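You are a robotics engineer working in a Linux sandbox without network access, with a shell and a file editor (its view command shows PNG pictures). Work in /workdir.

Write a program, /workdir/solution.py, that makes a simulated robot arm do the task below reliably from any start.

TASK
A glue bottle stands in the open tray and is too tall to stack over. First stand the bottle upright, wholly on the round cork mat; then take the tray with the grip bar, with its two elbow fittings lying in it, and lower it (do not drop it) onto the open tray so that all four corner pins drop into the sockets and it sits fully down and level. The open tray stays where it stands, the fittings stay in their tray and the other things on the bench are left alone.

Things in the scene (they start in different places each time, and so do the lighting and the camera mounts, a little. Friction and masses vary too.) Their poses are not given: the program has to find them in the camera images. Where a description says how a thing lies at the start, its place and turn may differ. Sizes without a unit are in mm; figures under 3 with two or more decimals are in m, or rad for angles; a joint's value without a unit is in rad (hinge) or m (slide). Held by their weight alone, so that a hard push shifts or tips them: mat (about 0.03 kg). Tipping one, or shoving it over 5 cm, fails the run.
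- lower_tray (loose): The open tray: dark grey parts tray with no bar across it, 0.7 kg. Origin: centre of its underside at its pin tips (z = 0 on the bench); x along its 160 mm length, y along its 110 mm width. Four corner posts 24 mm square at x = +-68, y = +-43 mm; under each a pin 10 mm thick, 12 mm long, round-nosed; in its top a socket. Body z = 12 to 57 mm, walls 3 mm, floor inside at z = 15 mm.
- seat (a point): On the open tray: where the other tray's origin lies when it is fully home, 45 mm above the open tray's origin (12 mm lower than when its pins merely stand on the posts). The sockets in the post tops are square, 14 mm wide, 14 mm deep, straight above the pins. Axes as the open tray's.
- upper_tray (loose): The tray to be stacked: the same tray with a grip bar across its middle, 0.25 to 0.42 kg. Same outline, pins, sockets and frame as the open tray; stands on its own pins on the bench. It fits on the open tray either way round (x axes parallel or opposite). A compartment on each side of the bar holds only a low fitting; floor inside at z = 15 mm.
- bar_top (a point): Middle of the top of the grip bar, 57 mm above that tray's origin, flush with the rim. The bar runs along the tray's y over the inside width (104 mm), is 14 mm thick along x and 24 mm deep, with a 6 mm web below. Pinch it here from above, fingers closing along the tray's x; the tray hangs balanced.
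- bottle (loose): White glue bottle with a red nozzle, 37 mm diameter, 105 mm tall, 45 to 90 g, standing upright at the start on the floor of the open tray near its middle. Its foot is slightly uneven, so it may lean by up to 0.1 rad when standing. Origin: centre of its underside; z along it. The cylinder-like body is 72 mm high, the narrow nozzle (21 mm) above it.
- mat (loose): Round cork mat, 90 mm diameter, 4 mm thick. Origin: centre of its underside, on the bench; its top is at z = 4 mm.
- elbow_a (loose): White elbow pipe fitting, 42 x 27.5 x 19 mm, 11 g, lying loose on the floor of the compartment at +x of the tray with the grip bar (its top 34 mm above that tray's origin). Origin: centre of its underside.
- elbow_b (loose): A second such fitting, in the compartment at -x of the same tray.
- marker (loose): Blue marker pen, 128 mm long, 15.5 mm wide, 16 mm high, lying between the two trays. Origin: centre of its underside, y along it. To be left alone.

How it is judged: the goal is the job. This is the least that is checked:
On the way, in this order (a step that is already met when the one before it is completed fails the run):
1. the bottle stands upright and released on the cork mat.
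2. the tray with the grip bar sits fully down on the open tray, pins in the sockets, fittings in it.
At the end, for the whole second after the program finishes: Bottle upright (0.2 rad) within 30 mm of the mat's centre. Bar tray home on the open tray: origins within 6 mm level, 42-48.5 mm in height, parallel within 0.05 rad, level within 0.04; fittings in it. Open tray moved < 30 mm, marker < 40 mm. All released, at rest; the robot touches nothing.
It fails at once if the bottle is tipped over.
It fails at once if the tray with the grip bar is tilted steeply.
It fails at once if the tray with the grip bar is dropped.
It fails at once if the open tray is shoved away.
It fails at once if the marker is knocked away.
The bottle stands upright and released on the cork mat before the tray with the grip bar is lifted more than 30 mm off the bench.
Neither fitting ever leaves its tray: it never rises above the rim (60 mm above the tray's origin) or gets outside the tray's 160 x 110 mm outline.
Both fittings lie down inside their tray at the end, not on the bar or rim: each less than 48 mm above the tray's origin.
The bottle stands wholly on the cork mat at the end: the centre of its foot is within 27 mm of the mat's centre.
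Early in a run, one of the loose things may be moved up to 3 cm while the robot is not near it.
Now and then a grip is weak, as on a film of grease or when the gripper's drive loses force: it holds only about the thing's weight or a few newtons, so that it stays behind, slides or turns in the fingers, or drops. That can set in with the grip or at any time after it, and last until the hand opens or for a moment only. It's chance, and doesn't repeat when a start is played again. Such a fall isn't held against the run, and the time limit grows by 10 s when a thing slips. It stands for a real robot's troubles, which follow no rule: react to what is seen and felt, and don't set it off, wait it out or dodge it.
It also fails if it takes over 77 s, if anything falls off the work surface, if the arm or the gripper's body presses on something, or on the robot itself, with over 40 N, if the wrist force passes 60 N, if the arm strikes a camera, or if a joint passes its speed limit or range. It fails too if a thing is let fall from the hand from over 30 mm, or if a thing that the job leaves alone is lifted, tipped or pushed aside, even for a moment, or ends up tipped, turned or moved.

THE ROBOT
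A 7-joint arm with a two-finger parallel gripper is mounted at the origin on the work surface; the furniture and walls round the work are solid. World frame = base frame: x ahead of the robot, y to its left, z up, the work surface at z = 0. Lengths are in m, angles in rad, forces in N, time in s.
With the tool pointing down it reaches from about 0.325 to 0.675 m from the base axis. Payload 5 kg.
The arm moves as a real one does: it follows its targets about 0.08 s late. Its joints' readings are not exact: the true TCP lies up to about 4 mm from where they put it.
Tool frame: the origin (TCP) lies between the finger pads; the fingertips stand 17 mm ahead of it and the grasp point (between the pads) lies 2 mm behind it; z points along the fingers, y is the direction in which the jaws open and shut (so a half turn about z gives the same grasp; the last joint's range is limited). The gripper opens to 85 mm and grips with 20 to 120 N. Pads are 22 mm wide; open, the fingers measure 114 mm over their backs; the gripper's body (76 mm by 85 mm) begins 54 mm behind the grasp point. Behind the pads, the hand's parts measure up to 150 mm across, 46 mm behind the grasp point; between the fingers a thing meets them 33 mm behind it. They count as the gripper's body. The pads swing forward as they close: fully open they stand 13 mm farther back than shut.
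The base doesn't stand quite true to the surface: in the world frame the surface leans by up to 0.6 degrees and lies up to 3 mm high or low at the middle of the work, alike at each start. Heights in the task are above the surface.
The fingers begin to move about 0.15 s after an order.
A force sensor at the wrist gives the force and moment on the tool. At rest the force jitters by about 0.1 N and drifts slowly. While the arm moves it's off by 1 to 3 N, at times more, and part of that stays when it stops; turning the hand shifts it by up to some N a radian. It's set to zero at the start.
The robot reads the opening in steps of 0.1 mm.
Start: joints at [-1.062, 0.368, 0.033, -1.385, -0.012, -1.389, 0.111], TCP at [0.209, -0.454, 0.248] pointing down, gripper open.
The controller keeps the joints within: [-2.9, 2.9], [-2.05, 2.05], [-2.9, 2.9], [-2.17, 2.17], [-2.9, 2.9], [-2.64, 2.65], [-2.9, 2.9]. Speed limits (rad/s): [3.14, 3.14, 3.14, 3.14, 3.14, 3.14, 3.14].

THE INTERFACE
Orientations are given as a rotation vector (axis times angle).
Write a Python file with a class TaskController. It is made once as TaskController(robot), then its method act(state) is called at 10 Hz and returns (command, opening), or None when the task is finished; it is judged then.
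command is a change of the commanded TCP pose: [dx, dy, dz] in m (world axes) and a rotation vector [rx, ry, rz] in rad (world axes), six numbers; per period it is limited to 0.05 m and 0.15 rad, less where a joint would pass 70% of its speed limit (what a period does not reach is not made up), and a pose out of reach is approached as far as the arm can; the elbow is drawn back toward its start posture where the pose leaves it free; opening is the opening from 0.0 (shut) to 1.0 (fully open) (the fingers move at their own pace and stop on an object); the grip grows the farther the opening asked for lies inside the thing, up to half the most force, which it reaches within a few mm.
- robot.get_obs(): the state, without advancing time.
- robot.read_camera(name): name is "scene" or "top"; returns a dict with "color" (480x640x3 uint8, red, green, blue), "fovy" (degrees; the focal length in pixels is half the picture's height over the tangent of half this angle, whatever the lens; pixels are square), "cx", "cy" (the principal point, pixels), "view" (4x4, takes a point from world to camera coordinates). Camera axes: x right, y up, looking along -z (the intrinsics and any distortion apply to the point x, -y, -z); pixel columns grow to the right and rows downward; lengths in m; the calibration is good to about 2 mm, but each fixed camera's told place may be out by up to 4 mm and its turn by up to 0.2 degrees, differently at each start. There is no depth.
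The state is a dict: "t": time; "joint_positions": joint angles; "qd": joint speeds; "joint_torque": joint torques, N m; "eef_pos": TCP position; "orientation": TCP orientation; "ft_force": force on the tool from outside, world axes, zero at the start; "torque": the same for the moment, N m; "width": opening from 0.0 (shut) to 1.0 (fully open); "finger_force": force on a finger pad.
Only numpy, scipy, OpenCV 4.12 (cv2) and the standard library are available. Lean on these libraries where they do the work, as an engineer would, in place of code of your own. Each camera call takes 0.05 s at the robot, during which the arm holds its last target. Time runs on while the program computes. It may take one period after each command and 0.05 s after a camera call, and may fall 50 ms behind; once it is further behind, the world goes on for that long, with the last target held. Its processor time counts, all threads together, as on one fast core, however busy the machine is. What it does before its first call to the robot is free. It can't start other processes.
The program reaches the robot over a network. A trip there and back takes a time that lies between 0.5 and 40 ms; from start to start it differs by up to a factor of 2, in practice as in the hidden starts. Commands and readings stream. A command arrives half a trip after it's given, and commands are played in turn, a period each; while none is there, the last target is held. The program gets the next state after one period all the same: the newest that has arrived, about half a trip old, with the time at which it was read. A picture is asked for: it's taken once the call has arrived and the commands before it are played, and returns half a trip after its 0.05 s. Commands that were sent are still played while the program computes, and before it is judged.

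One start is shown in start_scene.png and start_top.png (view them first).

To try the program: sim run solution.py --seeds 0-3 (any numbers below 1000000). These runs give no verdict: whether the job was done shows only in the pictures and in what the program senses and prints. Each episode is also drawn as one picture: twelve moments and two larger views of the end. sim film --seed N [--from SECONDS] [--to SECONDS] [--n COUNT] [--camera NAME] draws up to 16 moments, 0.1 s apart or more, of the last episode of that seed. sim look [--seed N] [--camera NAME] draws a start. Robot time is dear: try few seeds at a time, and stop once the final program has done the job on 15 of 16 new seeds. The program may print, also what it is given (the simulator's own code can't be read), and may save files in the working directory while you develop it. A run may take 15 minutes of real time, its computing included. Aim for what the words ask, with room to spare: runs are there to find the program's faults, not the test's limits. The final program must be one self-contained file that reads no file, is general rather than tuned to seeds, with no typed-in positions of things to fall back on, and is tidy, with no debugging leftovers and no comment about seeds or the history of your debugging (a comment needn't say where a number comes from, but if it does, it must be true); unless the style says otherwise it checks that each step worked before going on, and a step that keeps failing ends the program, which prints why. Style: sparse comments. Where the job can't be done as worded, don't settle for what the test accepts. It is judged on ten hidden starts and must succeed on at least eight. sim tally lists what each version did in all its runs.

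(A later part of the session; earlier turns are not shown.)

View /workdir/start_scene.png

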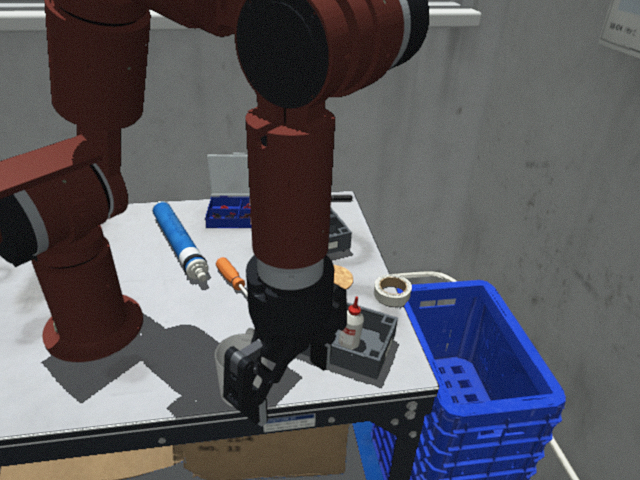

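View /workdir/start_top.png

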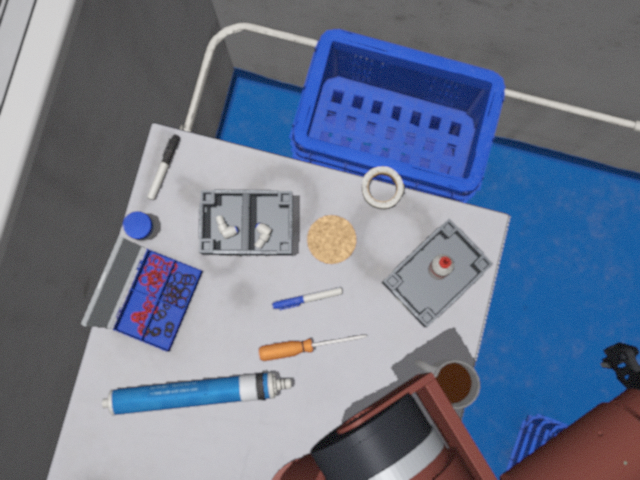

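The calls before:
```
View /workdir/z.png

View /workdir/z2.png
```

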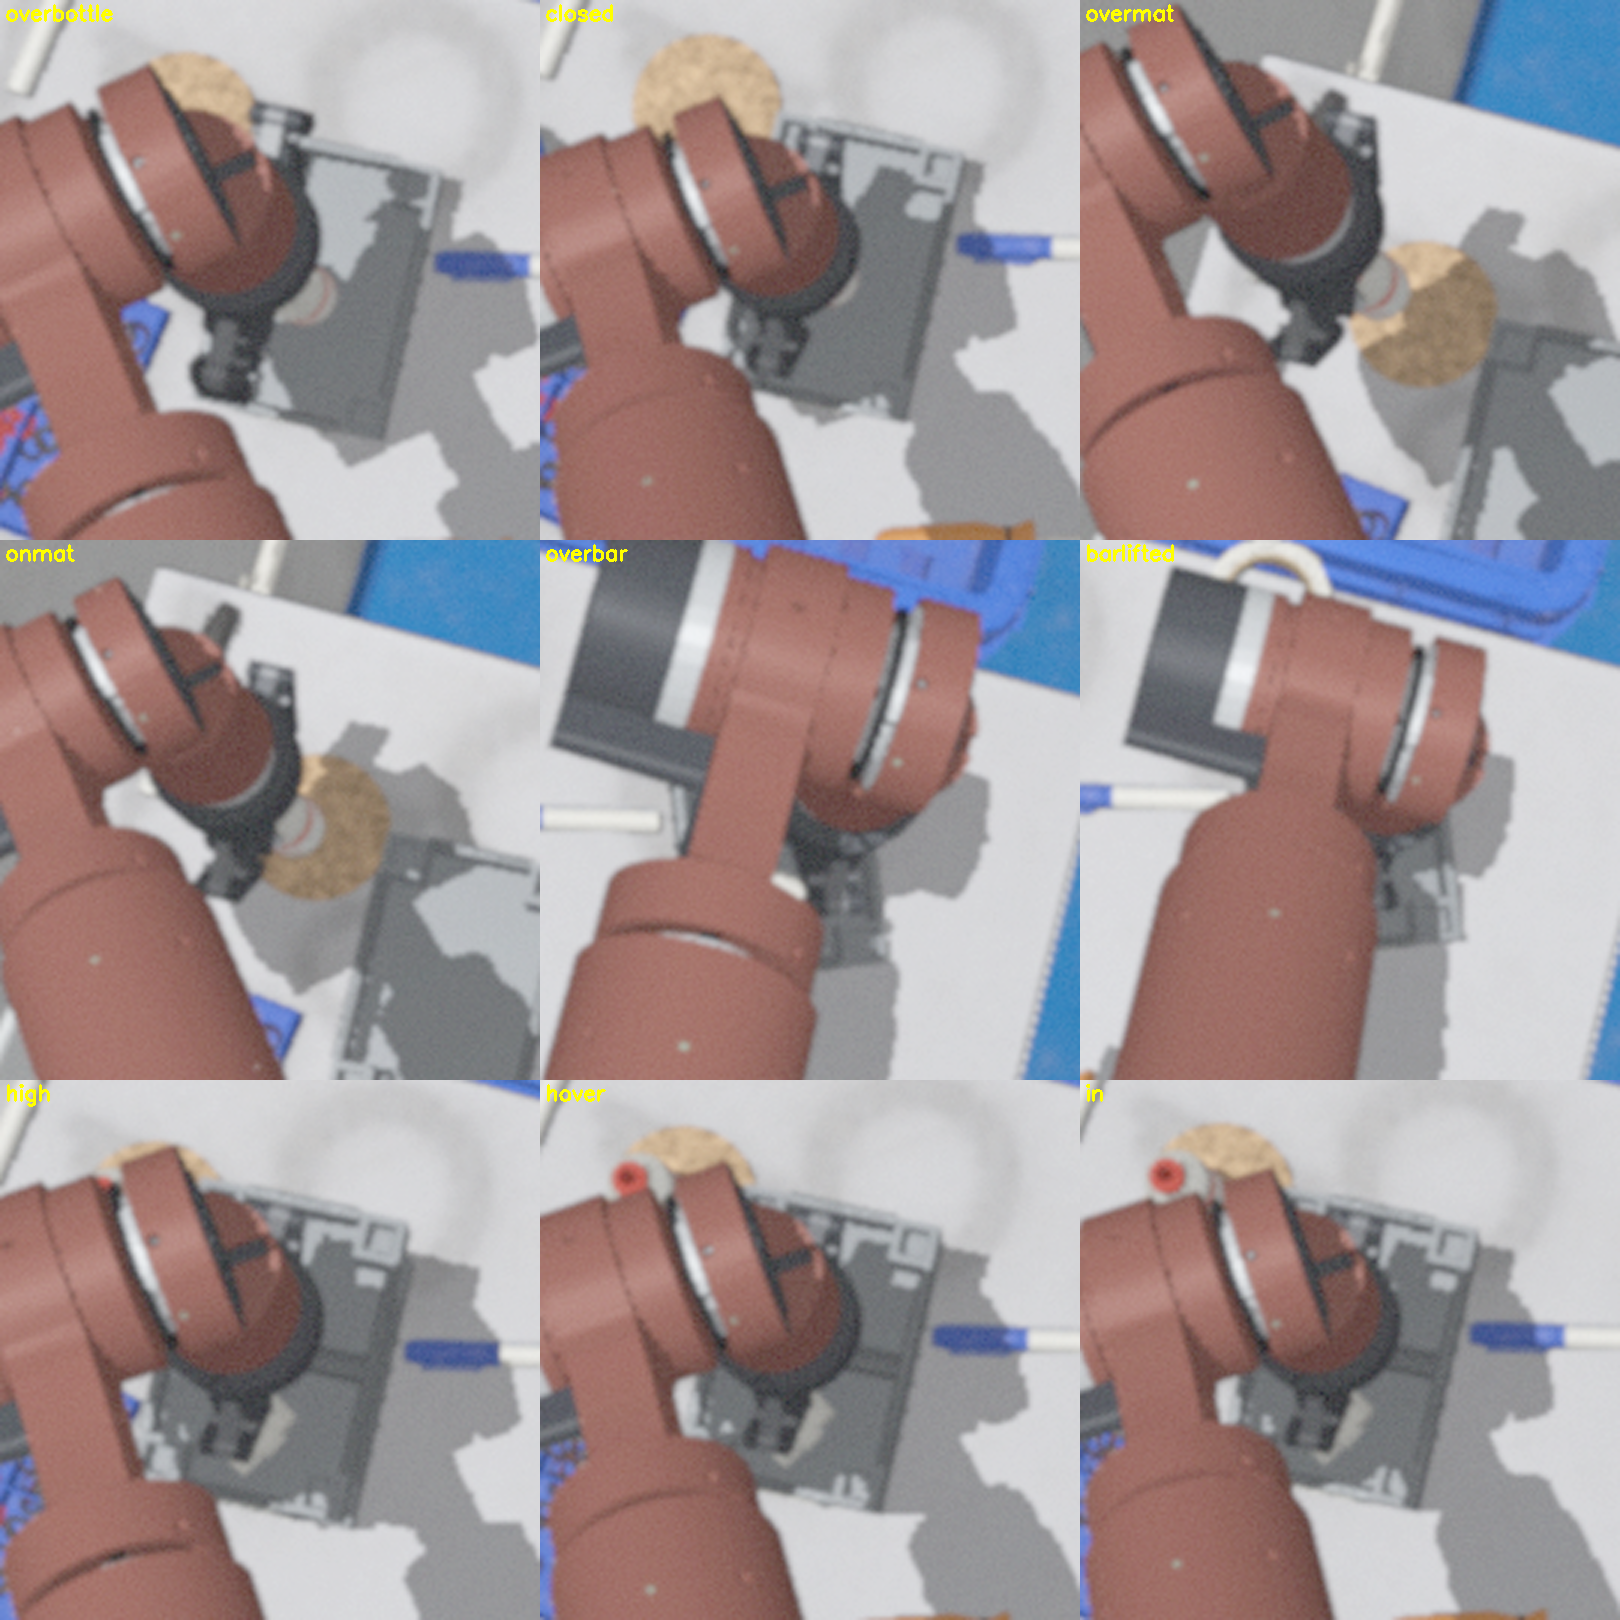

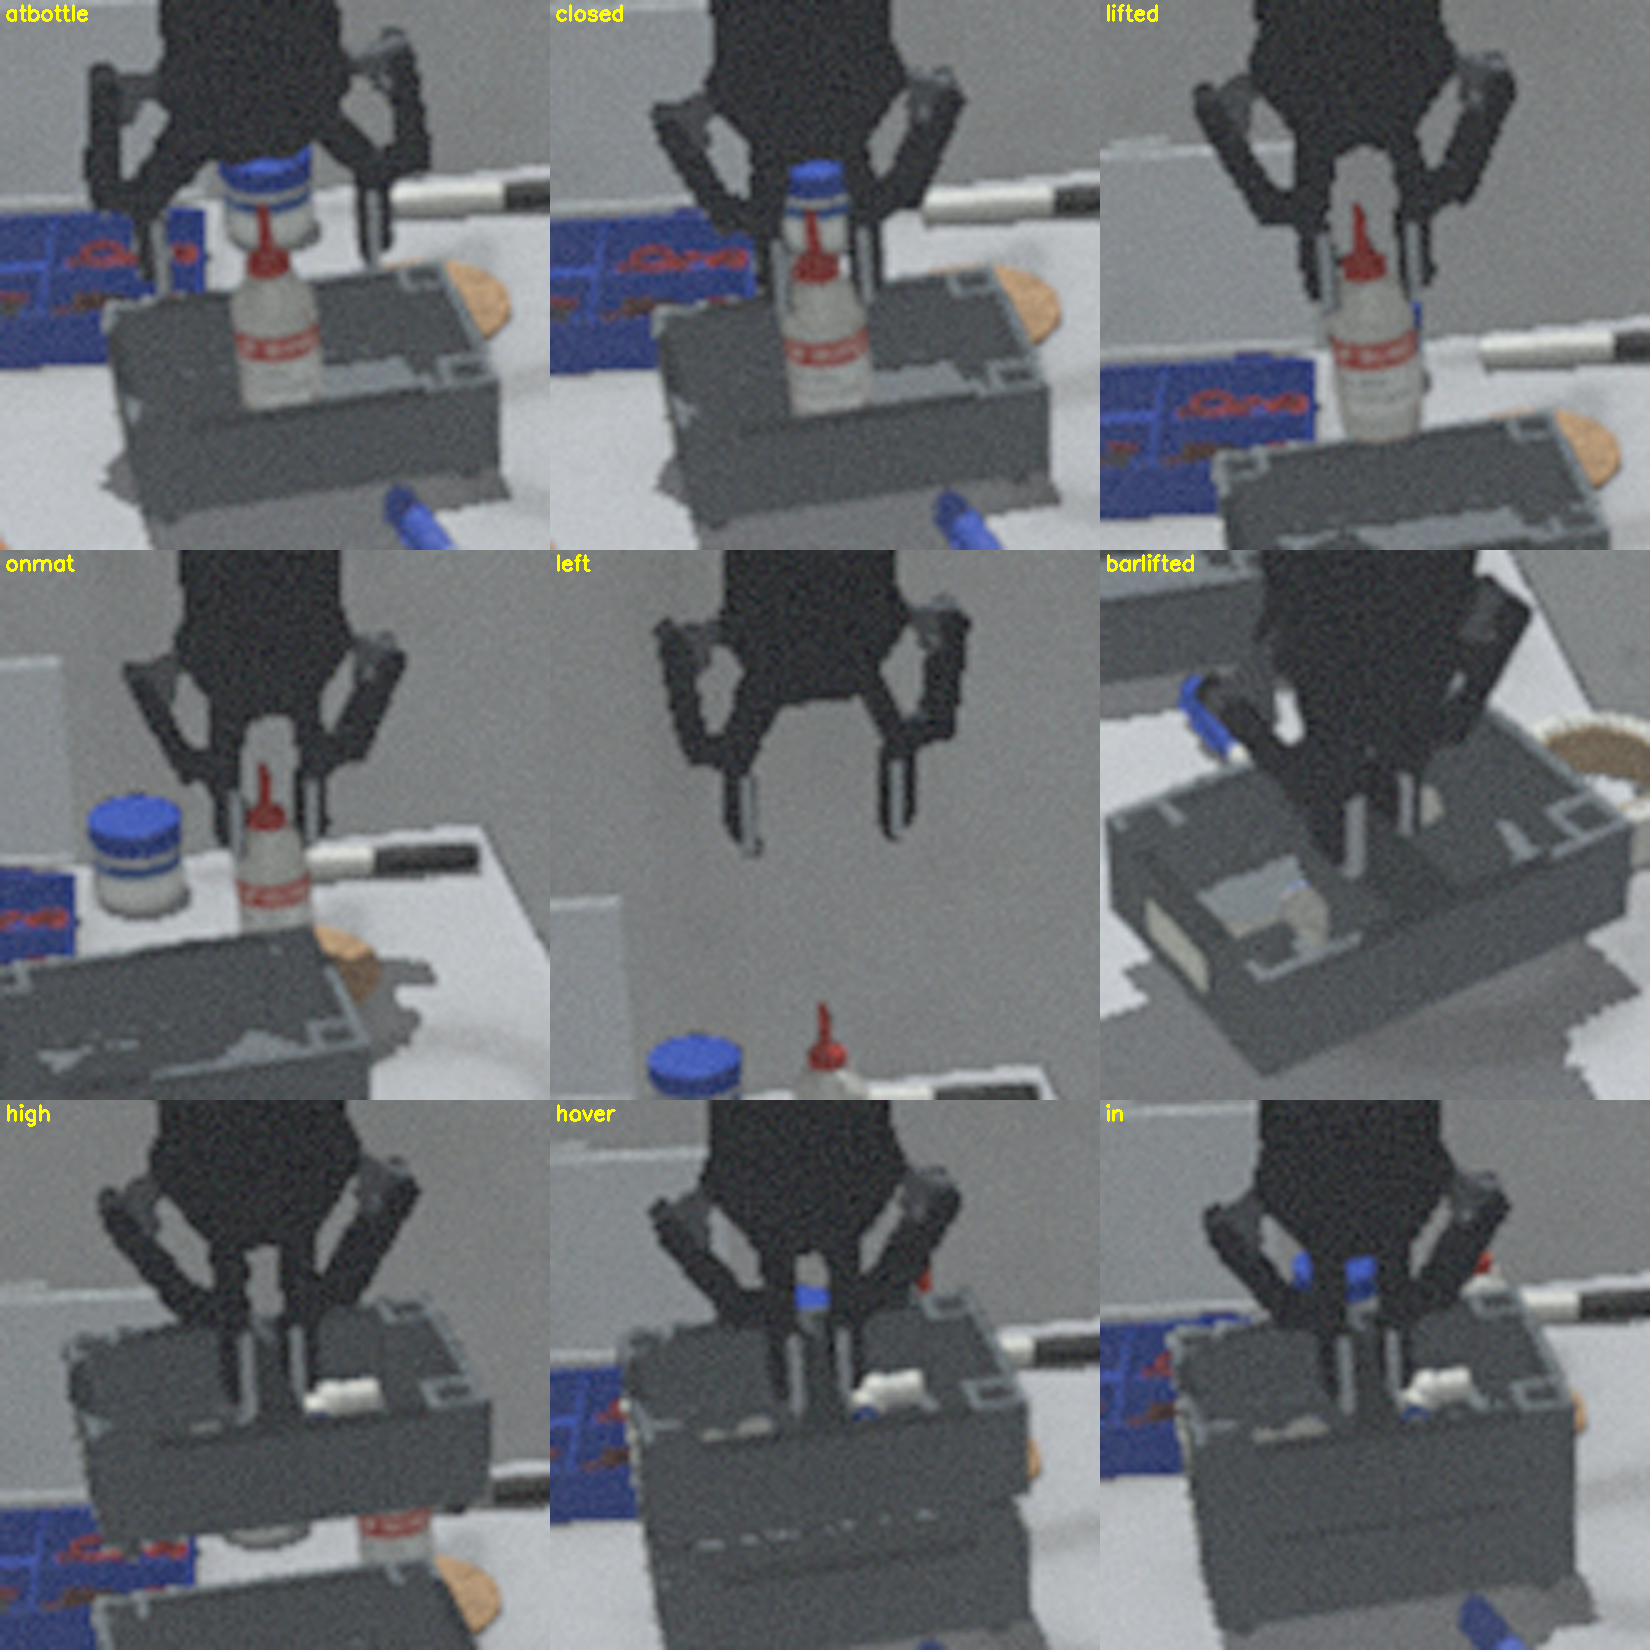

